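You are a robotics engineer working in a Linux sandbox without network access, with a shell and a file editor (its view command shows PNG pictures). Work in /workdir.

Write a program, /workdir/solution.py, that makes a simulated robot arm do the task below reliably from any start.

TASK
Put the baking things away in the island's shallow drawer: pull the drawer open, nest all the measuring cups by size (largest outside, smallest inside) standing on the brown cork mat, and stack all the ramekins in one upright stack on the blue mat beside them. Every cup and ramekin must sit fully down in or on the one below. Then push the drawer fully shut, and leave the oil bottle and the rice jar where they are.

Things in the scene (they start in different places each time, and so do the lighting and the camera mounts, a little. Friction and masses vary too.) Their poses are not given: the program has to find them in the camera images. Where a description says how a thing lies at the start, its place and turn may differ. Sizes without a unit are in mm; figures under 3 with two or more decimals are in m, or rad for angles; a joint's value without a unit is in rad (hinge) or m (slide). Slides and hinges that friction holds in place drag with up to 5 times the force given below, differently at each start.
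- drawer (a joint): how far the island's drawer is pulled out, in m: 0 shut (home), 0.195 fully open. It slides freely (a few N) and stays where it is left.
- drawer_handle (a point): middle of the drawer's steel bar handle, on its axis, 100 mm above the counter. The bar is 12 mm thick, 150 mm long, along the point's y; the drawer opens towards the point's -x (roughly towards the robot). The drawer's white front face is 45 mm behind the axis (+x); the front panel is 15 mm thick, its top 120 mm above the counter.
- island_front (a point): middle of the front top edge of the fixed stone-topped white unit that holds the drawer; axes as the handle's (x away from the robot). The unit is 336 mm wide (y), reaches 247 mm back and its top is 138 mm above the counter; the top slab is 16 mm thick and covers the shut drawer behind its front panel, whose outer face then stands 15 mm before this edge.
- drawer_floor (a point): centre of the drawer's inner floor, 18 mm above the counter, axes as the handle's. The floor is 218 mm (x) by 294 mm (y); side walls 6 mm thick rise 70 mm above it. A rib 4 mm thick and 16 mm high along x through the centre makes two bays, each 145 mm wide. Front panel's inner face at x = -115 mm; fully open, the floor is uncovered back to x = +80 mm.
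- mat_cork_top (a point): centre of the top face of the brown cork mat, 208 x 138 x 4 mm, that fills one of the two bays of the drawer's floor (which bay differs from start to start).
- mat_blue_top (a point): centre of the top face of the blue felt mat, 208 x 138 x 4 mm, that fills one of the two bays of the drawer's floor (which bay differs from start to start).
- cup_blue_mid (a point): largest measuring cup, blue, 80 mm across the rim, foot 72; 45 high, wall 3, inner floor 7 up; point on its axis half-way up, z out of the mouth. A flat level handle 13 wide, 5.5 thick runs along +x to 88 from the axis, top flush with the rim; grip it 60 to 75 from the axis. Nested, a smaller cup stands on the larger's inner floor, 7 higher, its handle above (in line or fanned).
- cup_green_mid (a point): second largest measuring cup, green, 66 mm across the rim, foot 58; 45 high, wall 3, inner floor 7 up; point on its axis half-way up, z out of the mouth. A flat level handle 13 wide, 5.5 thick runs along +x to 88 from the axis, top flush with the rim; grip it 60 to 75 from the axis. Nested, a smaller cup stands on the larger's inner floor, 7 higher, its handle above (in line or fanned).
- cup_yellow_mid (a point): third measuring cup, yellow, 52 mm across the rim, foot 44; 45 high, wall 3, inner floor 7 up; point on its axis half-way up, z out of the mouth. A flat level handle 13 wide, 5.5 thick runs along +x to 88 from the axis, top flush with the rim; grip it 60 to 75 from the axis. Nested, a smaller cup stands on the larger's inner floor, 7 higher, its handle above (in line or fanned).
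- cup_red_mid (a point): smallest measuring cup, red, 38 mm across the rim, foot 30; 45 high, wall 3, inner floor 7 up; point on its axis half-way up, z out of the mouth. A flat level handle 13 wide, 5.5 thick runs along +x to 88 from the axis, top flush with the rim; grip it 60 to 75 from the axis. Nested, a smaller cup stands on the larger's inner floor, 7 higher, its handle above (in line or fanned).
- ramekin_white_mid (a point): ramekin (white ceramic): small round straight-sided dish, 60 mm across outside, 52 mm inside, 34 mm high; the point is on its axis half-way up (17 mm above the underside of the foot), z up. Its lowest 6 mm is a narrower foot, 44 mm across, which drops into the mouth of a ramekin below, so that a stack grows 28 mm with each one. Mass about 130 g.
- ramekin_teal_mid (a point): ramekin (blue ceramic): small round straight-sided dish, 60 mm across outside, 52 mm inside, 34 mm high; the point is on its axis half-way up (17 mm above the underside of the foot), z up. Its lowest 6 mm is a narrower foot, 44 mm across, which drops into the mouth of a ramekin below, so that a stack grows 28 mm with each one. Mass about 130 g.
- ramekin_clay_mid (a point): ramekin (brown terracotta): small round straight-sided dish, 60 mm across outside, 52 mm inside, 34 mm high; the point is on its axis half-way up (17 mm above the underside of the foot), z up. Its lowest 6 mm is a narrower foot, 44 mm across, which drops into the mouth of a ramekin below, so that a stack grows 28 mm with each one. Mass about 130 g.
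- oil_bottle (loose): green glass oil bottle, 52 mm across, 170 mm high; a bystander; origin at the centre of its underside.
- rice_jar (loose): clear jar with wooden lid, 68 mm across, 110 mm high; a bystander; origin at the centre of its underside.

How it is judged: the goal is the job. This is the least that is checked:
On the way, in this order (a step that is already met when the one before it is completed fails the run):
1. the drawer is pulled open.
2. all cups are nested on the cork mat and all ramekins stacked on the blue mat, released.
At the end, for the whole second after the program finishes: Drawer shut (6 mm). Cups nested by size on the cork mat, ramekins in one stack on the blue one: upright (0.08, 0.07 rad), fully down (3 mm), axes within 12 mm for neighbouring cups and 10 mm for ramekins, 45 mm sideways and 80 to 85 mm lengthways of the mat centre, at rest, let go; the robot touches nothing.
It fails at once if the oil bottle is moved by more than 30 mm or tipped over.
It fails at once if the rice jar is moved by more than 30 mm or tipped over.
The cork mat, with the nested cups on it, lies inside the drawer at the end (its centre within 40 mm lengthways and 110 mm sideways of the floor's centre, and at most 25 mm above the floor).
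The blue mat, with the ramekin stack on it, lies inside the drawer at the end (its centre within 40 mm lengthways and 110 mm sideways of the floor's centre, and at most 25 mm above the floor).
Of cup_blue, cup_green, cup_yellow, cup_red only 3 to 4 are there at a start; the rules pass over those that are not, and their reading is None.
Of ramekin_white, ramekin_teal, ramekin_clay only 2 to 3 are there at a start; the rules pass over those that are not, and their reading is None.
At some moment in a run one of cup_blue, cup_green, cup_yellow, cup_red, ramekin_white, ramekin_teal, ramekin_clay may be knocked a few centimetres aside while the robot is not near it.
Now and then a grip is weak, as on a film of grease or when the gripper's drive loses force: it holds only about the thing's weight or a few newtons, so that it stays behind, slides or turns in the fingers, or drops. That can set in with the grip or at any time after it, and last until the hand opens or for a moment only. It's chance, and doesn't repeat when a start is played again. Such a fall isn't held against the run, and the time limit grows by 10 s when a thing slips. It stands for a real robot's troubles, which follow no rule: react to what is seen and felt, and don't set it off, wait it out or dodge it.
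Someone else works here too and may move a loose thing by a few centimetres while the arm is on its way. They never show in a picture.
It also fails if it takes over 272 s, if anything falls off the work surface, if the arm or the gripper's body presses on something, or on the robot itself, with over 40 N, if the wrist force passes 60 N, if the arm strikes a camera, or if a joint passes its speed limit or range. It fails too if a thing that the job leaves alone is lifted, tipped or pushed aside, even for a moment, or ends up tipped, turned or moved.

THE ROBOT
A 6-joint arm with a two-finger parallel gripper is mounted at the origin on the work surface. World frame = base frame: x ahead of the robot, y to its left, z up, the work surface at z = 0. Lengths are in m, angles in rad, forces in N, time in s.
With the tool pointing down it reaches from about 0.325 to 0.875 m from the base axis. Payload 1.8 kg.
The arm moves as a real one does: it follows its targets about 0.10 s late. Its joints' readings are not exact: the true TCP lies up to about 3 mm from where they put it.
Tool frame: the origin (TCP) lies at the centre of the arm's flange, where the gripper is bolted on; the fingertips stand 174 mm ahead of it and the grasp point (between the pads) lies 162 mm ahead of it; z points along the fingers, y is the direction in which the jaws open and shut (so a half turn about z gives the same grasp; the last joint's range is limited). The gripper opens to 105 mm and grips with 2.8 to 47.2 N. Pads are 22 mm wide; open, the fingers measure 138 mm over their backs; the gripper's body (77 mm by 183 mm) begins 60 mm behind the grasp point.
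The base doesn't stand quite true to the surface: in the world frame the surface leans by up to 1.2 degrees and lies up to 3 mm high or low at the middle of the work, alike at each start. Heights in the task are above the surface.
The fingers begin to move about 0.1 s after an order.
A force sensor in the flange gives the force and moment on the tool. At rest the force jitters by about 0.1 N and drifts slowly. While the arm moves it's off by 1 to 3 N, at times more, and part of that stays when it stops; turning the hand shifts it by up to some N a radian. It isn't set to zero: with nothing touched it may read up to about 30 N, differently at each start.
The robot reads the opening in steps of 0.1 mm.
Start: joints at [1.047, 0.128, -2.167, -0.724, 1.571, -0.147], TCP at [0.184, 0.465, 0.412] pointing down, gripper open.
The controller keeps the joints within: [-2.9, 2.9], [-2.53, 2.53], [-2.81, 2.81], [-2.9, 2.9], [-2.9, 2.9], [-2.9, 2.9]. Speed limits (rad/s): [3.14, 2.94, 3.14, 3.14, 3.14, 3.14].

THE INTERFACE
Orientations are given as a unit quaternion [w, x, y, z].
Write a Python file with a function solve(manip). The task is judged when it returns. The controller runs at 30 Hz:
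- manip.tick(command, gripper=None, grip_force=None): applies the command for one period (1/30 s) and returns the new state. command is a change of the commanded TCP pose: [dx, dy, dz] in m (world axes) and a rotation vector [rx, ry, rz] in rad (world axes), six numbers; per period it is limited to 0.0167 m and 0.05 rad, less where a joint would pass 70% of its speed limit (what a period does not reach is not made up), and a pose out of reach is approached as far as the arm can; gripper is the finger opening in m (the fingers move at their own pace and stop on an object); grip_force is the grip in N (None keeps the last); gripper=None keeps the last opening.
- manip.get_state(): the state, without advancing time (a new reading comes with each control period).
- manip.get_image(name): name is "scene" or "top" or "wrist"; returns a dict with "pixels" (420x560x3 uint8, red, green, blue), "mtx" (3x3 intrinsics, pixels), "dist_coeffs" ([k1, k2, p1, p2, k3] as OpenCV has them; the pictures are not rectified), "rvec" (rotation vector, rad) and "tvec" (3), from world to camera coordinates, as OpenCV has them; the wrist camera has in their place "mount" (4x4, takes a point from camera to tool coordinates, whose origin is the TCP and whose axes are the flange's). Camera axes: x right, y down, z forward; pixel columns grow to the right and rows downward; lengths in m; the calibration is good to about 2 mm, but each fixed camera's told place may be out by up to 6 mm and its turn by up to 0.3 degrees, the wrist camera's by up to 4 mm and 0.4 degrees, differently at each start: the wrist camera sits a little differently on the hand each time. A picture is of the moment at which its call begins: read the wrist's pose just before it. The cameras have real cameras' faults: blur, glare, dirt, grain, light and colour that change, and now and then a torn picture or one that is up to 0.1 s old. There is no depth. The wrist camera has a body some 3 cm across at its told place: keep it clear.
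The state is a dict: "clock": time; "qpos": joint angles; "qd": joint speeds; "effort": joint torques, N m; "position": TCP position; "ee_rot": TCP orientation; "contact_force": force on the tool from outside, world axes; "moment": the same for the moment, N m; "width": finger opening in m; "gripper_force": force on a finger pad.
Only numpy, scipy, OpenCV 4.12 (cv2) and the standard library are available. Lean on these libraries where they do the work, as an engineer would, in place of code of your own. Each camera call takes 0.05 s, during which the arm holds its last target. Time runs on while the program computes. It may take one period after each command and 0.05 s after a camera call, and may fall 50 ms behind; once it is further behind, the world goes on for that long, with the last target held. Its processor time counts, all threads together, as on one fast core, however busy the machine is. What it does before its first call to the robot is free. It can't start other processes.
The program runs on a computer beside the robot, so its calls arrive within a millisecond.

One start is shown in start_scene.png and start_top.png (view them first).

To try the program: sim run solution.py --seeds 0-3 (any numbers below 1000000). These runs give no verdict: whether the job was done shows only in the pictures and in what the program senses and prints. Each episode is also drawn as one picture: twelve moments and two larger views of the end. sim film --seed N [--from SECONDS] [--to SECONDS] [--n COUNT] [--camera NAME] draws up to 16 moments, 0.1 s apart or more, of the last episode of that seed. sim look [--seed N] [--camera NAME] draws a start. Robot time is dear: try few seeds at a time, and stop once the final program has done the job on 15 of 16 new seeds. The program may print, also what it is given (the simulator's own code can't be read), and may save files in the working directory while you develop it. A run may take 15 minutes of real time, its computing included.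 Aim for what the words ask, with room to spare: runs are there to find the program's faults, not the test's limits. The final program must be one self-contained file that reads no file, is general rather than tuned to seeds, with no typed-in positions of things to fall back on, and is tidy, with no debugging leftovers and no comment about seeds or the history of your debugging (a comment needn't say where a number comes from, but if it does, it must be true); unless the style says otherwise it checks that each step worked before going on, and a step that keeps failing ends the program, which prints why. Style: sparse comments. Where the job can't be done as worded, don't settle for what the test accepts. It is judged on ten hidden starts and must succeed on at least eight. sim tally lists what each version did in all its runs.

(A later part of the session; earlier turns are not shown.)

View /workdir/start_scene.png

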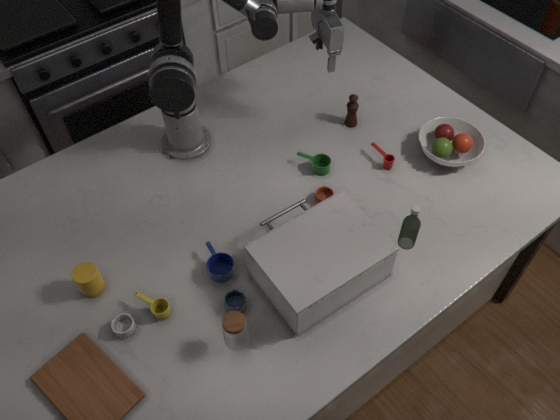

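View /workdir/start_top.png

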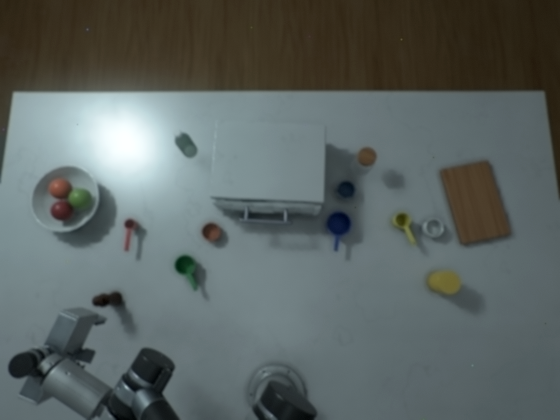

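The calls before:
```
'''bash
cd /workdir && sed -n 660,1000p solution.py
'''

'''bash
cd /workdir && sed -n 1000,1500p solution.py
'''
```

```text
                    self.tick()
                return touch
        return None

    def jaws(self, opening, force=None):
        self.tick(gripper=opening, grip_force=force)
        widths = deque(maxlen=3)
        for i in range(40):
            self.tick()
            widths.append(self.state["width"])
            if abs(widths[-1] - opening) < 0.0015 or i > 6 and np.ptp(widths) < 0.0002:
                break
        return self.state["width"]


# ---------------------------------------------------------------- clearance

def hand_boxes(opening):
    """Fingers, body and camera as (x0, x1, y0, y1, underside) about the fingertips of an upright hand."""
    y = opening / 2
    return np.array([(-0.011, 0.011, y, y + 0.0165, 0), (-0.011, 0.011, -y - 0.0165, -y, 0),
                     (-0.0385, 0.0385, -0.0915, 0.0915, 0.072), (0.03, 0.105, -0.032, 0.012, 0.132)])


def gaps(hand, boxes, obstacles):
    """Level and vertical gap between each box and each obstacle column (x, y, top)."""
    x, y, top = ((obstacles - hand[:3]) @ hand_frame(hand)[:3, :3]).T
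    x0, x1, y0, y1, under = boxes.T[:, :, None]
    return np.hypot(np.clip(x, x0, x1) - x, np.clip(y, y0, y1) - y), under - top


def room(hand, boxes, obstacles):
    near = obstacles[np.abs(obstacles[:, :2] - hand[:2]).max(1) < 0.15 + 0.2 * abs(hand[4])]
    beside, above = gaps(hand, boxes, near)
    least = np.where(beside > 0, np.hypot(beside, np.maximum(above, 0)), above).min(initial=0.03)
    return min(least, room(upright(*hand[:4]), boxes[:2], near)) if hand[4] else least


def safe_height(start, goal, boxes, obstacles):
    """Lowest fingertip height at which the boxes pass everything between two hands."""
    height = 0.0
    for hand in np.linspace(start, goal, int(np.abs((goal - start)[:4] * [1, 1, 0, 0.1]).max() / 0.012) + 2):
        beside, above = gaps(hand, boxes, obstacles[np.abs(obstacles[:, :2] - hand[:2]).max(1) < 0.17])
        height = max(height, hand[2] + 0.014 - above[beside < 0.008].min(initial=1))
    return height


def spacing(item, obstacles):
    near = obstacles[np.abs(obstacles[:, :2] - item.at[:2]).max(1) < 0.13, :2]
    return np.linalg.norm(item.points()[:, None, :2] - near, axis=2).min(initial=0.04)


@dataclass
class Load:
    item: Item
    held: np.ndarray  # the item's pose relative to the fingertips
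    width: float

    def boxes(self):
        x, y, z = apply(level(*self.held), top_outline(self.item.kind)[0]).T
        return np.vstack([hand_boxes(self.width), (x.min(), x.max(), y.min(), y.max(), z[0] - self.item.kind.height)])


def turnable(hand):
    """The hand with its yaw counted from the arm's azimuth, or None if the arm cannot get there."""
    azimuth = np.arctan2(hand[1], hand[0])
    off = wrap(hand[3] - azimuth)
    return np.r_[hand[:3], azimuth + off, hand[4:]] if abs(off) < 2.3 and 0.33 < wrist_reach(hand) < 0.86 else None


def hand_for(at, held):
    """The hand that puts an item, held at a pose relative to the fingertips, at a pose."""
    yaw = at[3] - held[3]
    return upright(*(at[:3] - apply(level(0, 0, 0, yaw), held[:3])), yaw)


def best_grasp(item, obstacles, by_body=False):
    """The roomiest grasp: a cup by its handle, anything round its body if by_body is set."""
    kind, at = item.kind, item.at
    options = []
    if kind.cup:
        options += [(hand_for(at, [along, 0, 0.0105, np.pi]), opening, 2 * HANDLE_HALF, cost + extra)
                    for along, cost in ((HANDLE_GRIP, 0), (0.062, 0.002), (0.075, 0.002))
                    for opening, extra in ((0.034, 0), (0.023, 0.002))]
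    if by_body or not kind.cup:
        azimuth = np.arctan2(at[1], at[0])
        options += [(upright(*at[:2], at[2] - 0.021, azimuth + off), 2 * kind.radius + play, 2 * kind.radius,
                     0.003 * abs(off) + extra + 0.012 * kind.cup)
                    for off in np.radians(np.arange(-120, 121, 7.5)) for play, extra in ((0.018, 0), (0.010, 0.003))
                    if not kind.cup or abs(np.cos(azimuth + off - at[3])) > 0.8]
    best = (-np.inf, Grasp(-1.0, None, None, None))
    for hand, opening, width, cost in options:
        hand = turnable(hand)
        if hand is not None:
            clear = room(hand, hand_boxes(opening), obstacles)
            merit = min(clear, 0.02) - cost * (1 if clear > ROOM else 0.1) + (clear > ROOM)
            if merit > best[0]:
                best = (merit, Grasp(clear, hand, opening, width))
    return best[1]


def best_pinch(item, obstacles):
    """A hand, leaning if need be, with one finger inside the item's wall and one outside; and its room."""
    kind, at = item.kind, item.at
    best = (-np.inf, -1.0, None)
    for yaw in np.radians(np.arange(0, 360, 15)):
        for side in (-1, 1):
            if kind.cup and np.sin(at[3] - yaw) * side > 0.3:
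                continue
            for pitch in (0, -0.25, 0.25, -0.5, 0.5):
                tips = apply(level(*at[:3], yaw), [-0.006 * pitch, side * (kind.radius - 0.002), -0.011])
                hand = turnable(np.r_[tips, yaw, pitch, 0])
                if hand is not None:
                    clear = min(room(hand + [0, 0, up, 0, 0, 0], hand_boxes(PINCH), obstacles) for up in (0, 0.04))
                    best = max(best, (min(clear, 0.009) - 0.006 * abs(pitch), clear, hand), key=lambda b: b[0])
    return best[1:]


def way_out(item, hand, obstacles):
    """The shortest level shift that the item and the pinching hand can make to where it is easy to grip."""
    def gap(shift):
        return np.linalg.norm(obstacles[:, :2] - item.at[:2] - shift[:2], axis=1).min() - item.kind.radius

    best = (-np.inf, None)
    for length in (0.03, 0.045, 0.06, 0.09):
        for shift in length * circle(1, 16)[0]:
            steps = np.outer(np.linspace(0.2, 1, 5), shift)
            if all(gap(s) > min(gap(0 * s), 0.005) and room(hand + np.r_[s, 0, 0, 0], hand_boxes(PINCH), obstacles) > 0.002
                   for s in steps):
                clear = best_grasp(Item(item.kind, item.at + np.r_[shift, 0]), obstacles, True).room
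                best = max(best, (min(clear, gap(shift)), shift), key=lambda b: b[0])
        if best[0] > 0.012:
            break
    return best[1]


# ---------------------------------------------------------------- the job

class Job:
    def __init__(self, manip):
        self.manip = manip
        self.arm = Arm(manip)
        shot = manip.get_image("wrist")
        self.maps = cv2.initUndistortRectifyMap(shot["mtx"], shot["dist_coeffs"], None, shot["mtx"],
                                                shot["pixels"].shape[1::-1], cv2.CV_32FC1)
        self.mount = self.island = self.bottle = self.clutter = self.plane = self.cork_side = None
        self.opened = 0.0
        self.loose = []
        self.stacks = {True: [], False: []}  # by Kind.cup, bottom first

    def say(self, text):
        print(f"{self.arm.state['clock']:6.1f} s  {text}")

    # -- the layout

    def ground(self, at):
        return float(self.plane @ [at[0], at[1], 1])

    def drawer(self, opened=None):
        return self.island @ level(-(self.opened if opened is None else opened), 0, 0)

    def in_drawer(self, at):
        x, y, _ = apply(np.linalg.inv(self.drawer()), at[:3])
        return 0.06 < x < 0.29 and abs(y) < 0.15

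    def in_drawer_path(self, item, margin):
        x, y, _ = apply(np.linalg.inv(self.island), item.points()).T
        return np.any((x > 0.045 - STROKE - margin) & (x < 0.06) & (np.abs(y) < 0.161 + margin))

    def home(self, kind):
        """Rim centre of an item that stands on its mat, in the middle of what the open drawer uncovers."""
        x, y = (0.008, self.cork_side * BAY) if kind.cup else (-0.018, -self.cork_side * (BAY - 0.003))
        return apply(self.drawer(), [FLOOR_X + x, y, MAT_TOP + kind.height])

    def rim_heights(self, kind, at):
        """The heights at which an upright item's rim can be near a place."""
        floor = self.ground(at) + kind.height
        if not self.opened > 0.1 or np.linalg.norm(apply(self.drawer(), [FLOOR_X, 0, 0])[:2] - at[:2]) > 0.27:
            return [floor]
        return [floor] + [floor + MAT_TOP + n * kind.rise for n in range(len(self.stacks[kind.cup]) + 1)]

    def obstacles(self, *but, opened=None):
        items = self.loose + self.stacks[True] + self.stacks[False]
        return np.vstack([self.clutter, apply(self.island, SLAB[0]),
                          apply(self.drawer(opened), join(BAR, PANEL, TRAY)[0])]
                         + [item.points() for item in items if item not in but])

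    # -- looking

    def shoot(self):
        self.arm.state = self.manip.get_state()
        return self.arm.flange(), self.arm.state["width"], self.manip.get_image("wrist")

    def look(self):
        self.arm.still()
        flange, width, shot = self.shoot()
        return View(shot, self.maps, flange, self.mount, width)

    def look_down_on(self, at, yaw, height):
        """A picture with the camera straight above a point."""
        self.travel(hand_for(np.r_[at[:2], height, yaw], [self.mount[0, 3], -self.mount[1, 3], 0, 0]), WIDE)
        return self.look()

    def sweep(self):
        """Pictures of the whole work area, taken from a zigzag above it."""
        self.arm.lift(max(self.arm.hand[2], CRUISE))
        self.arm.tick(gripper=WIDE)
        stops = [(0.28, 0.5), (0.44, 0.52), (0.66, 0.36), (0.34, 0.30), (0.58, 0.15)]
        stops += [(0.41, 0)] + [(x, -y) for x, y in reversed(stops)]
        taken = []
        for x, y in stops if self.arm.hand[1] > 0 else stops[::-1]:
            self.arm.move([x, y, 0.34, 0, -0.2, 0])
            self.arm.still()
            taken.append(self.shoot())
        if self.mount is None:
            self.mount = true_mount([shot for _, _, shot in taken], self.maps)
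        return [View(shot, self.maps, flange, self.mount, width) for flange, width, shot in taken]

    def survey(self):
        for _ in range(2):
            views = self.sweep()
            self.island, self.bottle = find_island(views), find_bottle(views)
            self.loose = list(find_items(views, self.bottle).values())
            cups = sum(item.kind.cup for item in self.loose)
            if self.island is not None and cups >= 3 and len(self.loose) - cups >= 2:
                break
        else:
            raise Failure("cannot find the island, three cups and two ramekins")
        self.clutter = find_clutter(views, self.loose, self.island, self.bottle)
        self.say("found " + ", ".join(item.kind.name for item in self.loose))
        self.feel_counter()
        self.say(f"plane {self.plane * 1000}")
        for item in self.loose:
            item.at[2] = self.ground(item.at) + item.kind.height
        lean = pose(Rot.from_rotvec([self.plane[1], -self.plane[0], 0]), 0)

        def place(x):
            return level(x[0], x[1], self.ground(x)) @ lean @ level(0, 0, 0, x[2])

        self.island = place(fit_edges(views, join(BAR, SLAB_FRONT), place,
                                      [*self.island[:2, 3], heading(self.island)], [0.005, 0.005, 0.03])[0])

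    def bare_patch(self, side):
        """Hover over a place on one side of the island where the fingers can touch the counter."""
        spots = corners(np.arange(0.3, 0.52, 0.02), side * np.arange(0.26, 0.47, 0.02), (0,))

        def merit(spot):
            clear = np.linalg.norm(obstacles[:, :2] - spot[:2], axis=1).min()
            return min(clear, 0.07) + room(upright(*spot, 0), hand_boxes(0), obstacles) + 0.05 * spot[0]

        obstacles = self.obstacles()
        spot = max(spots, key=merit)
        self.travel(upright(*spot[:2], CRUISE, 0), WIDE)
        self.refresh(self.look())
        obstacles = self.obstacles()
        best = max(spots, key=merit)
        return spot if merit(spot) > merit(best) - 0.015 else best

    def feel_counter(self):
        """Fit the counter's plane to a touch on either side and one on the island's top."""
        start = np.sign(self.arm.hand[1])
        touches = []
        for side in start, 0, -start:
            spot = self.bare_patch(side) if side else np.r_[apply(self.island, [0.12, 0, 0])[:2], 0.138]
            self.travel(upright(*spot[:2], spot[2] + 0.013, 0), 0)
            self.arm.settle(0.003)
            touch = self.arm.feel(DOWN, 0.03, 0.011, 2.5)
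            if touch is None:
                raise Failure("cannot feel the counter")
            touches.append(touch[:3] - [0, 0, spot[2]])
        touches = np.array(touches)
        self.plane = np.linalg.solve(np.c_[touches[:, :2], np.ones(3)], touches[:, 2])

    def sight(self, item, reach, view=None):
        """Look for an item near where it was last seen and update its pose."""
        for _ in range(2):
            view = view or self.look()
            at = find_item(view, item.kind, item.at, 0.008, [item.at[2]], 0.33)
            far = find_item(view, item.kind, item.at, reach, [item.at[2]], 0.42)
            if far is not None or at is not None:
                item.at = at if far is None else far
                return True
            view = None
        return False

    def refresh(self, view, *but):
        """Update the loose items that a picture shows whole: they may have been moved."""
        for item in self.loose:
            if item not in but and view.sees(item.points()).mean() > 0.8:
                at = find_item(view, item.kind, item.at, 0.075, [item.at[2]], 0.45)
                if at is not None:
                    item.at = at

    def search(self, item):
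        """Find an item that has gone astray, first close by and then everywhere, and stand it up if it lies."""
        kind, last = item.kind, item.at

        def from_above(xy, height):
            return self.look_down_on(xy * np.clip(np.hypot(*xy), 0.43, 0.9) / np.hypot(*xy), np.arctan2(xy[1], xy[0]), height)

        tried = []
        for sideways in (0, 0.12, -0.12):
            centre = apply(level(*last[:2], 0, np.arctan2(last[1], last[0])), [0.03, sideways, 0])[:2]
            view = from_above(centre, 0.28)
            at = find_item(view, kind, centre, 0.16, self.rim_heights(kind, centre), 0.47)
            if at is not None and self.fits(item, at):
                item.at = at
                return
            for xy in find_patches(view, kind, centre, self.ground(centre) + 0.04):
                middle = np.r_[xy, self.ground(xy) + kind.radius - 0.002 * kind.cup]
                if len(tried) > 5 or not self.fits(item, middle) or any(np.linalg.norm(xy - t) < 0.03 for t in tried):
                    continue
                tried.append(xy)
                middle[2] += MAT_TOP * self.in_drawer(middle)
                close = from_above(xy, 0.19)
                at = find_item(close, kind, xy, 0.04, self.rim_heights(kind, xy), 0.47)
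                if at is not None:
                    item.at = at
                    return
                score, at = find_lying(close, kind, middle)
                self.say(f"lying? {xy} {score} {at}")
                if score > 0.4:
                    self.stand_up(item, at)
                    return self.search(item)
        found = find_items(self.sweep(), self.bottle).get(kind)
        if found is None:
            raise Failure(f"cannot find the {kind.name}")
        item.at = found.at + [0, 0, self.ground(found.at), 0]

    def fits(self, item, at):
        """Whether a place is free of the things that an item could be mistaken for."""
        others = np.vstack([self.clutter, apply(self.island, SLAB[0])]
                           + [i.points() for i in self.loose if i is not item])
        x, y, _ = apply(np.linalg.inv(self.island), at[:3])
        return (np.linalg.norm(others[:, :2] - at[:2], axis=1).min() > 0.6 * item.kind.radius
                and not (x > 0.08 and abs(y) < 0.168))

    # -- moving about

    def travel(self, goal, opening):
        """Move the empty hand up, across and down, setting its jaws on the way."""
```

```text
        """Move the empty hand up, across and down, setting its jaws on the way."""
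        arm = self.arm
        boxes = hand_boxes(max(opening, arm.state["width"]))
        boxes[0, 2] = boxes[1, 2]
        height = max(safe_height(arm.hand, goal, boxes, self.obstacles()),
                     CRUISE if np.linalg.norm((goal - arm.hand)[:2]) > 0.12 else 0)
        arm.lift(max(arm.hand[2], height))
        arm.tick(gripper=opening)
        arm.move(np.r_[goal[:2], max(goal[2], height), goal[3:]])
        if abs(arm.state["width"] - opening) > 0.004:
            arm.jaws(opening)
        arm.lift(goal[2])

    # -- the drawer

    def bar_hand(self, opened, z=0.088):
        """The hand round the bar. It leans as the drawer comes out, to stay within reach."""
        return np.r_[apply(self.drawer(opened), [0, 0, z]), heading(self.island) + np.pi / 2, 0,
                     0.22 * np.clip(opened / STROKE, 0, 1)]

    def measure_drawer(self):
        """Read from a picture how far the drawer is out. Returns that picture."""
        for _ in range(3):
            view = self.look_down_on(apply(self.drawer(), [0.03 + 0.45 * self.opened, 0, 0]), heading(self.island), 0.24)
            outs = np.arange(-0.004, STROKE + 0.006, 0.001)
            scores = [view.agreement(FRONT, self.drawer(out)) for out in outs]
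            out, share = fit_edges([view], FRONT, lambda x: self.drawer(x[0]), [outs[np.argmax(scores)]], 0.002)
            if max(scores) > 0.25 and share > 0.25:
                self.opened = out[0]
                return view
        raise Failure("cannot see the drawer's handle")

    def slide_drawer(self, goal):
        """Move the drawer to one of its stops. The jaws only cage the bar, so that the stiff arm cannot bind it."""
        arm, sense = self.arm, 1 if goal else -1
        self.travel(self.bar_hand(self.opened, 0.145), 0.038)
        arm.settle(0.003)
        arm.lift(self.bar_hand(self.opened)[2], speed=0.15)
        arm.settle()
        arm.jaws(0.016, 45)
        rest = arm.state["contact_force"]
        near = goal - sense * 0.005
        if sense * (near - self.opened) < 0 or arm.move(
                self.bar_hand(near), 0.13, stop=lambda: np.linalg.norm(arm.state["contact_force"] - rest) > 35):
            arm.wait(0.1)
            arm.feel(-sense * self.island[:3, 0], 0.016, 0.009, 9)
        reached = (self.island[:3, 3] - arm.actual()[:3]) @ self.island[:3, 0]
        self.opened = float(np.clip(reached - sense * 0.002, 0, STROKE))
        arm.move(self.bar_hand(self.opened))
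        arm.jaws(0.038)
        arm.lift(0.145)

    def set_drawer(self, goal):
        for _ in range(3):
            self.slide_drawer(goal)
            felt = self.opened
            view = self.measure_drawer()
            self.say(f"drawer is {1000 * self.opened:.1f} mm out {1000 * felt:.1f}")
            if min(felt, self.opened) > STROKE - 0.008 if goal else felt < 0.003 and self.opened < 0.004:
                return view
        raise Failure("the drawer does not " + ("open" if goal else "shut"))

    def in_the_way(self, item):
        """Whether the opening drawer would meet the item, or leave no room to pick it up in its turn."""
        gone = [i for i in self.loose if not (i.kind.cup and item.kind.cup and i.kind.radius < item.kind.radius)]
        return self.in_drawer_path(item, 0.005) or best_grasp(item, self.obstacles(*gone, opened=STROKE)).room < ROOM

    def open_drawer(self):
        while True:
            if not any(map(self.in_the_way, self.loose)):
                self.refresh(self.look_down_on(apply(self.island, [0.04, 0, 0]), heading(self.island), 0.3))
            blocked = list(filter(self.in_the_way, self.loose))
            if not blocked:
                break
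            self.make_way(max(blocked, key=lambda item: self.grip_room(item, True)))
        view = self.set_drawer(STROKE)
        if self.cork_side is None:
            warmth = []
            for y in (-BAY, BAY):
                patch = corners(FLOOR_X + np.linspace(-0.08, 0, 9), y + np.linspace(-0.04, 0.04, 9), (MAT_TOP,))
                red, _, blue = np.median(view.colours(apply(self.drawer(), patch)), 0)
                warmth.append((red - blue) / (red + blue + 0.01))
            if abs(warmth[1] - warmth[0]) < 0.15:
                raise Failure("cannot tell the cork mat from the blue one")
            self.cork_side = np.sign(warmth[1] - warmth[0])

    # -- handling

    def pick(self, item, by_body):
        """Grip an item where it stands."""
        arm, name = self.arm, item.kind.name

        def plan():
            grasp = best_grasp(item, self.obstacles(item), by_body)
            if grasp.room < LEAST_ROOM:
                raise Mishap(f"no room to grip the {name}")
            return grasp

        grasp = plan()
        self.travel(np.r_[grasp.hand[:2], CRUISE, grasp.hand[3:]], WIDE)
        view = self.look()
        self.refresh(view, item)
        if not self.sight(item, 0.09, view):
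            self.search(item)
            raise Mishap(f"the {name} was not where it had been")
        for _ in range(3):
            grasp, before = plan(), item.at
            above = np.r_[grasp.hand[:2], item.at[2] + 0.025, grasp.hand[3:]]
            self.travel(above, grasp.opening)
            if not self.sight(item, 0.04):
                raise Mishap(f"lost sight of the {name}")
            if np.abs(item.at - before)[:2].max() < 0.004:
                break
        grasp = plan()
        above = np.r_[grasp.hand[:2], arm.hand[2], grasp.hand[3:]]
        if np.abs(above - arm.hand)[:2].max() > 0.005 or abs(above[3] - arm.hand[3]) > 0.05:
            self.travel(above, grasp.opening)
        arm.jaws(grasp.opening)
        arm.move(above)
        arm.settle(0.002)
        if not arm.lift(grasp.hand[2], speed=0.08, stop=lambda: arm.jolt(DOWN) > 6):
            arm.hand = arm.actual() + [0, 0, 0.003, 0, 0, 0]
            arm.lift(above[2])
            raise Mishap(f"the fingers met something beside the {name}")
        arm.settle()
        width = arm.jaws(0, 35 if grasp.width < 0.02 else 15)
        hand = arm.actual()
        held = np.r_[apply(np.linalg.inv(level(*hand[:4])), item.at[:3]), item.at[3] - hand[3]]
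        if not -0.008 < width - grasp.width < 0.003:
            self.let_go(grasp.width)
            raise Mishap(f"missed the {name}")
        return Load(item, held * [1, 0, 1, 1], width)

    def let_go(self, width):
        self.arm.jaws(width + 0.010)
        self.arm.lift(self.arm.hand[2] + 0.035)

    def check_grip(self, load):
        """Measure the load's pose in the fingers. Raises Slip if it has swung, slid too far or gone."""
        at_source = np.linalg.norm(self.arm.hand[:2] - load.item.at[:2]) < 0.1
        for _ in range(3):
            _, width, shot = self.shoot()
            if width < load.width / 3:
                raise Slip(None)
            view = View(shot, self.maps, hand_pose(np.zeros(6)), self.mount, width)
            found = find_held(view, load.item.kind, load.held)
            if found is not None:
                held, swing = found
                drop = load.held[2] - held[2]
                if abs(swing) < 0.05 and drop < (0.0035 if at_source else 0.013) and held[2] > 0.007:
                    if drop > 0.0025: self.say(f"slid {drop}")
                    load.held = held if drop > 0.0025 else np.r_[held[:2], load.held[2], held[3]]
                    load.width = width
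                    return
            self.arm.wait(0.07)
        self.say(f"SLIP {found} held {load.held} width {width} was {load.width} force {self.arm.state['gripper_force']}")
        raise Slip(found or (load.held, 1.2 * by_handle(load.held)))

    def haul(self, load, goal, speed=0.48):
        """Move with the load, and check the grip on arrival or as soon as the jaws give."""
        while np.abs(goal - self.arm.hand).max() > 0.001:
            self.arm.move(goal, speed, stop=lambda: abs(self.arm.state["width"] - load.width) > 0.0015)
            self.check_grip(load)

    def bring(self, load, goal):
        """Carry the load up and across, no lower than the goal and than what lies between."""
        arm = self.arm
        height = max(safe_height(arm.hand, goal, load.boxes(), self.obstacles(load.item)), goal[2])
        if height > arm.hand[2] + 0.002:
            self.haul(load, np.r_[arm.hand[:2], height, arm.hand[3:]], 0.25)
        self.haul(load, np.r_[goal[:2], height, goal[3:]])

    def set_down(self, load, seat, entry=0.0):
        """Lower the load onto a seat and release it if it lands where it should."""
        arm = self.arm

        def over(height):
            return turnable(hand_for(seat, load.held)) + [0, 0, height, 0, 0, 0]

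        self.bring(load, over(entry + 0.016))
        self.haul(load, over(entry + 0.009), 0.18)
        arm.move(over(entry + 0.008))
        arm.settle(0.002)
        touch = arm.feel(DOWN, entry + 0.002, 0.03, 2.5) if entry > 0.02 else None
        if touch is None:
            touch = arm.feel(DOWN, arm.hand[2] - over(-0.005)[2], 0.012, 2.2)
        self.debug = (None if touch is None else np.round(1000 * (touch - over(0))[:3], 1), np.round(load.held * 1000, 1))
        if touch is None or touch[2] > over(0.0035)[2]:
            self.say(f"odd landing {self.debug}")
            if entry:
                self.check_grip(load)
                self.haul(load, over(entry + 0.014), 0.1)
                return False
        load.item.at = np.r_[apply(level(*arm.actual()[:4]), load.held[:3]), arm.hand[3] + load.held[3]]
        self.let_go(load.width)
        return True

    def carry(self, item, by_body, deliver):
        """Pick an item up and deliver it. If it slips, put it down for a fresh grip, or find where it fell."""
        load = self.pick(item, by_body)
        try:
            self.arm.lift(self.arm.hand[2] + 0.012, speed=0.08)
            self.arm.wait(0.1)
            self.check_grip(load)
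            deliver(load)
        except Slip as slip:
            if slip.args[0] is None or not self.put_back(load, *slip.args[0]):
                item.at = np.r_[apply(level(*self.arm.hand[:4]), load.held[:3]), item.at[3]]
                self.let_go(load.width)
                self.search(item)
            raise Mishap(f"the {item.kind.name} slipped") from None

    def put_back(self, load, held, swing):
        """Return a slipping load to where it stood; a cup that has swung is rolled upright on the edge of its foot."""
        arm, item = self.arm, load.item
        arm.tick(grip_force=45)
        back = turnable(hand_for(item.at, held))
        edge = apply(level(0, 0, 0, -held[3]), [item.kind.radius - 0.004, 0, -item.kind.height])

        def tipped(angle):
            shift = apply(level(*held), edge) - apply(pivoted(held, angle), edge)
            return back + np.r_[apply(level(0, 0, 0, back[3]), shift), 0, 0, 0]

        def dropped():
            return arm.state["width"] < 0.003

        goal = tipped(swing)
        if np.linalg.norm((goal - arm.hand)[:3]) > 0.02:
            boxes = replace(load, held=held - [0, 0, goal[2] - back[2], 0]).boxes()
            height = max(safe_height(arm.hand, goal, boxes, self.obstacles(item)), arm.hand[2], goal[2] + 0.01)
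            for stop in np.r_[arm.hand[:2], height, arm.hand[3:]], np.r_[goal[:2], height, goal[3:]]:
                if not arm.move(stop, 0.3, stop=dropped):
                    return False
            if not arm.move(goal + [0, 0, 0.008, 0, 0, 0], 0.12, stop=dropped):
                return False
            arm.feel(DOWN, 0.01, 0.011, 2.2)
        arm.tick(grip_force=3)
        for angle in np.arange(swing - 0.1, 0, -0.1):
            arm.move(tipped(angle), 0.1)
        arm.move(back, 0.03)
        arm.wait(0.1)
        self.let_go(load.width)
        return True

    def bare_spots(self, item):
        """Places on the counter beside the drawer, nearest first, each with the obstacles around it."""
        obstacles = self.obstacles(item, opened=STROKE)
        spots = corners(np.arange(0.15, 0.69, 0.015), np.arange(-0.54, 0.55, 0.015), (0,))
        spots = spots[(np.hypot(*spots.T[:2]) > 0.37) & (np.hypot(*spots.T[:2]) < 0.74)]
        spots = spots[np.abs(apply(np.linalg.inv(self.island), spots)[:, 1]) > 0.22]
        for spot in spots[np.argsort(np.linalg.norm(spots - item.at[:3], axis=1))]:
            distance = np.linalg.norm(obstacles[:, :2] - spot[:2], axis=1)
            if distance.min() > item.kind.radius + 0.03:
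                yield np.r_[spot[:2], self.ground(spot)], obstacles[distance < 0.35]

    def free_spot(self, load):
        """The nearest pose on the counter that is out of the drawer's way and easy to pick from."""
        item = load.item
        now = self.obstacles(item)
        for spot, around in self.bare_spots(item):
            azimuth = np.arctan2(spot[1], spot[0])
            yaws = azimuth + np.pi + np.array([0, -0.5, 0.5]) if item.kind.cup else (item.at[3], azimuth + load.held[3])
            for yaw in yaws:
                there = Item(item.kind, np.r_[spot + [0, 0, item.kind.height], yaw])
                hand = turnable(hand_for(there.at, load.held))
                if (hand is not None and not self.in_drawer_path(there, 0.025) and spacing(there, around) > 0.03
                        and room(hand, hand_boxes(load.width + 0.01), now) > 0.012
                        and best_grasp(there, around).room > 0.018):
                    return there.at
        raise Failure(f"no free place for the {item.kind.name}")

    def shift(self, item):
        self.carry(item, True, lambda load: self.set_down(load, self.free_spot(load)))
        item.mishaps += 1
        self.say(f"moved the {item.kind.name} out of the way {self.debug}")

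    def drag(self, item):
        """Pinch the wall of an item that is too hemmed in to grip, and draw it clear along the surface."""
        arm, name = self.arm, item.kind.name
        self.refresh(self.look_down_on(item.at, np.arctan2(item.at[1], item.at[0]), CRUISE), item)
        if not self.sight(item, 0.09):
            self.search(item)
            raise Mishap(f"the {name} was not where it had been")
        if self.grip_room(item, True) > 0.004:
            raise Mishap(f"there is room at the {name} after all")
        clear, hand = best_pinch(item, self.obstacles(item))
        shift = way_out(item, hand, self.obstacles(item)) if clear > LEAST_ROOM else None
        if shift is None:
            if self.opened < STROKE / 2 or self.in_drawer(item.at):
                raise Failure(f"cannot get at the {name}")
            item.mishaps += 2
            self.say(f"the open drawer is in the way of the {name}")
            self.set_drawer(0.0)
            return self.open_drawer()
        self.travel(hand + [0, 0, 0.022, 0, 0, 0], PINCH)
        arm.settle()
        if arm.feel(DOWN, 0.022, 0.014, 3) is None:
            arm.jaws(0, 6)
            rest = arm.state["contact_force"]
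            arm.move(hand + np.r_[shift, 0, 0, 0] + [0, 0, 0.002, 0, 0, 0], 0.05,
                     stop=lambda: np.linalg.norm(arm.state["contact_force"] - rest) > 12)
            item.at = item.at + np.r_[(arm.hand - hand)[:2], 0, 0]
            arm.jaws(PINCH)
        arm.lift(hand[2] + 0.04, 0.1)
        item.mishaps += 1
        self.say(f"drew the {name} clear {clear} {hand} {shift}")

    def stand_up(self, item, at):
        """Grip an item that lies on its side, lean it mouth up over a bare place, and let it fall on its foot."""
        arm, kind = self.arm, item.kind
        item.mishaps += 1
        item.at = at
        opening, depth = min(2 * kind.radius + 0.016, WIDE), min(0.01, kind.radius - 0.009)
        tips = apply(level(*at), [-0.004 if kind.cup else 0.002, 0, -depth])
        options = [(room(hand, hand_boxes(opening), self.obstacles(item)), lean, hand)
                   for yaw, lean in ((at[3], -LEAN), (at[3] + np.pi, LEAN))
                   if (hand := turnable(upright(*tips, yaw))) is not None]
        clear, lean, hand = max(options, key=lambda option: option[0], default=(0, 0, 0))
        if clear < 0.001 or item.mishaps > TRIES:
            raise Failure(f"cannot stand the {kind.name} up")
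        foot_drop = 0.0185 * np.sin(LEAN) + (kind.radius - 0.004) * np.cos(LEAN)
        goal = next((leaning for spot, around in self.bare_spots(item) for off in (0, -0.8, 0.8, -1.6, 1.6)
                     if (leaning := turnable(np.r_[spot + [0, 0, foot_drop - depth * np.cos(LEAN)],
                                                   np.arctan2(spot[1], spot[0]) + off, lean, 0])) is not None
                     and np.linalg.norm(around[:, :2] - spot[:2], axis=1).min() > (0.1 if kind.cup else 0.07)
                     and room(leaning, hand_boxes(WIDE), around) > 0.02), None)
        if goal is None:
            raise Failure(f"no room to stand the {kind.name} up")
        self.travel(hand + [0, 0, kind.radius + depth + 0.012, 0, 0, 0], opening)
        arm.settle()
        if arm.feel(DOWN, arm.hand[2] - hand[2], 0.02, 4) is not None:
            return arm.lift(CRUISE)
        width = arm.jaws(0, 20)
        for stop in np.r_[hand[:2], 0.21, hand[3:]], upright(*goal[:2], 0.21, goal[3]), np.r_[goal[:2], 0.21, goal[3:]], \
                goal + [0, 0, 0.012, 0, 0, 0]:
            arm.move(stop, 0.3, stop=lambda: arm.state["width"] < width / 2)
            item.at = arm.hand[:4].copy()
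        arm.feel(DOWN, 0.016, 0.012, 2.5)
        arm.jaws(min(width + 0.024, WIDE))
        arm.move(np.r_[apply(hand_frame(arm.hand), [0, 0, 0.06]), arm.hand[3:]], 0.1)
        arm.lift(0.21)
        arm.move(upright(*arm.hand[:4]))
        self.say(f"stood the {kind.name} up {goal}")

    # -- the stacks

    def check_stack(self, cup, view):
        """Whether a stack's top item is still at its height and well on the mat. Updates where the stack is."""
        stack = self.stacks[cup]
        if not stack:
            return True
        top = stack[-1]
        at = find_item(view, top.kind, top.at, 0.005, [top.at[2]], 0.42)
        if at is None or np.linalg.norm((at - top.at)[:2]) > 0.004:
            heights = [top.at[2] - n * top.kind.rise for n in range(1 if cup else len(stack))]
            at = find_item(view, top.kind, top.at, 0.08, heights)
        self.say(f"check {top.kind.name} {None if at is None else 1000 * (at - top.at)}")
        if at is None or at[2] != top.at[2]:
            return False
        if np.linalg.norm((at - top.at)[:2]) > 0.003:
            for item in stack[:-1]:
                item.at[:2] += (at - top.at)[:2]
            top.at = at
            if cup and len(stack) > 1:
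                below = find_item(view, stack[-2].kind, stack[-2].at, 0.004, [stack[-2].at[2]])
                if below is None:
                    return False
        x, y, _ = apply(np.linalg.inv(self.drawer()), top.at[:3])
        return abs(x - FLOOR_X) < 0.065 and abs(abs(y) - BAY) < 0.037

    def unstack(self, cup):
        """Count a stack's top item as loose again."""
        item = self.stacks[cup].pop()
        self.loose.append(item)
        self.search(item)
        self.say(f"the {item.kind.name} has to be placed again")

    def seat(self, load):
        """The load's pose on its stack, turned so that the hand has most room, or None if there is too little."""
        kind, stack = load.item.kind, self.stacks[load.item.kind.cup]
        centre = stack[-1].at[:3] + [0, 0, kind.rise] if stack else self.home(kind)
        for_hand, for_item = self.obstacles(load.item, *stack[:-1]), self.obstacles(load.item, *stack)
        for_item = for_item[for_item[:, 2] > centre[2] - kind.height + 0.014]
        options = []
        for off in np.radians(np.arange(-90, 91, 5)):
            there = Item(kind, np.r_[centre, heading(self.island) + off + load.held[3]])
            hand = turnable(hand_for(there.at, load.held))
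            if hand is not None:
                clear = min(room(hand, hand_boxes(load.width + 0.01), for_hand), spacing(there, for_item))
                # The first cup's handle points aside, leaving the other side to the next.
                wanted = 0.33 if kind.cup and not stack else 0
                options.append((min(clear, 0.008) - 0.003 * abs(off - wanted), clear, there.at))
        _, clear, at = max(options, key=lambda option: option[0])
        self.say(f"seat room {clear * 1000:.1f} off {wrap(at[3] - load.held[3] - heading(self.island)):.2f}")
        return at if clear > LEAST_ROOM else None

    def deliver(self, load):
        """Put the load on its stack. If the stack is not fit for it, put the load aside and undo the stack's top."""
        arm, kind = self.arm, load.item.kind
        stack = self.stacks[kind.cup]
        side = np.sign(apply(np.linalg.inv(self.island), load.item.at[:3])[1])
        for _ in range(3):
            if stack:
                beside = apply(level(*stack[-1].at[:2], 0.18, heading(self.island)),
                               [-load.held[0] - 0.01, 0.13 * side, 0])
                self.bring(load, upright(*beside, heading(self.island)))
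                if not any(self.check_stack(kind.cup, self.look_past(load)) for _ in range(2)):
                    break
            seat = self.seat(load)
            if seat is None:
                break
            if self.set_down(load, seat, kind.height - kind.rise if stack else 0.0):
                return
        self.set_down(load, self.free_spot(load))
        self.inspect(kind.cup, must_undo=True)
        raise Mishap(f"the {kind.name} did not go onto its stack")

    def look_past(self, load):
        view = self.look()
        body = np.vstack([circle(load.item.kind.radius)[0] - [0, 0, z] for z in (0, load.item.kind.height)])
        view.hide(apply(level(*self.arm.actual()[:4]) @ level(*load.held), body))
        return view

    def inspect(self, cup, must_undo=False):
        stack = self.stacks[cup]
        if stack and (must_undo or not any(
                self.check_stack(cup, self.look_down_on(stack[-1].at, heading(self.island), 0.17)) for _ in range(2))):
            self.unstack(cup)

    def stow(self, item):
        kind, stack = item.kind, self.stacks[item.kind.cup]
        self.carry(item, False, self.deliver)
        felt = item.at
        view = self.look_down_on(felt, self.arm.hand[3], max(felt[2] + 0.045, 0.125))
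        seen = self.sight(item, 0.012, view)
        play = stack[-1].kind.radius - kind.radius - kind.wall if stack and kind.cup else 0.004
        if not seen or stack and np.linalg.norm((item.at - stack[-1].at)[:2]) > min(play + 0.003, 0.011):
            self.search(item)
            raise Mishap(f"the {kind.name} did not settle")
        self.say(f"{kind.name} is put away; seen-felt {np.round(1000 * (item.at - felt), 1)}"
                 f" below {np.round(1000 * (item.at - stack[-1].at), 1) if stack else None} {self.debug}")
        self.loose.remove(item)
        stack.append(item)

    # -- the order of work

    def attempt(self, step, item):
        if item.mishaps >= TRIES:
            raise Failure(f"the {item.kind.name} has gone wrong {TRIES} times")
        try:
            step(item)
        except Mishap as mishap:
            item.mishaps += 1
            self.say(mishap)

    def grip_room(self, item, by_body=False, without=()):
        return best_grasp(item, self.obstacles(item, *without), by_body).room

    def make_way(self, item):
        """Take an item to a better place, or else what hems it in; failing that, drag it clear."""
        if self.grip_room(item, True) > 0.004:
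            return self.attempt(self.shift, item)
        for other in self.loose:
            if other is not item and self.grip_room(item, True, [other]) > 0.004 and self.grip_room(other, True) > 0.004:
                return self.attempt(self.shift, other)
        return self.attempt(self.drag, item)

    def next_step(self):
        cups = sorted((item for item in self.loose if item.kind.cup), key=lambda item: -item.kind.radius)
        ready = [item for item in self.loose if not item.kind.cup] + cups[:1]
        strays = [item for item in self.loose if self.in_drawer(item.at)]
        item = max(strays, key=lambda i: i.at[2]) if strays else max(ready, key=lambda i: min(self.grip_room(i), 0.012))
        direct = not strays or len(strays) == 1 and item in ready and not self.stacks[item.kind.cup]
        if direct and self.grip_room(item) > 0.004:
            self.attempt(self.stow, item)
        else:
            self.make_way(item)

    def run(self):
        self.survey()
        self.open_drawer()
        while self.loose:
            while self.loose:
                self.next_step()
            for cup in sorted(self.stacks, key=lambda c: np.linalg.norm(self.stacks[c][-1].at[:2] - self.arm.hand[:2])):
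                self.inspect(cup)
        self.set_drawer(0.0)
        self.say("done")


def solve(manip):
    try:
        Job(manip).run()
    except Failure as failure:
        print(f"stopped: {failure}")
```

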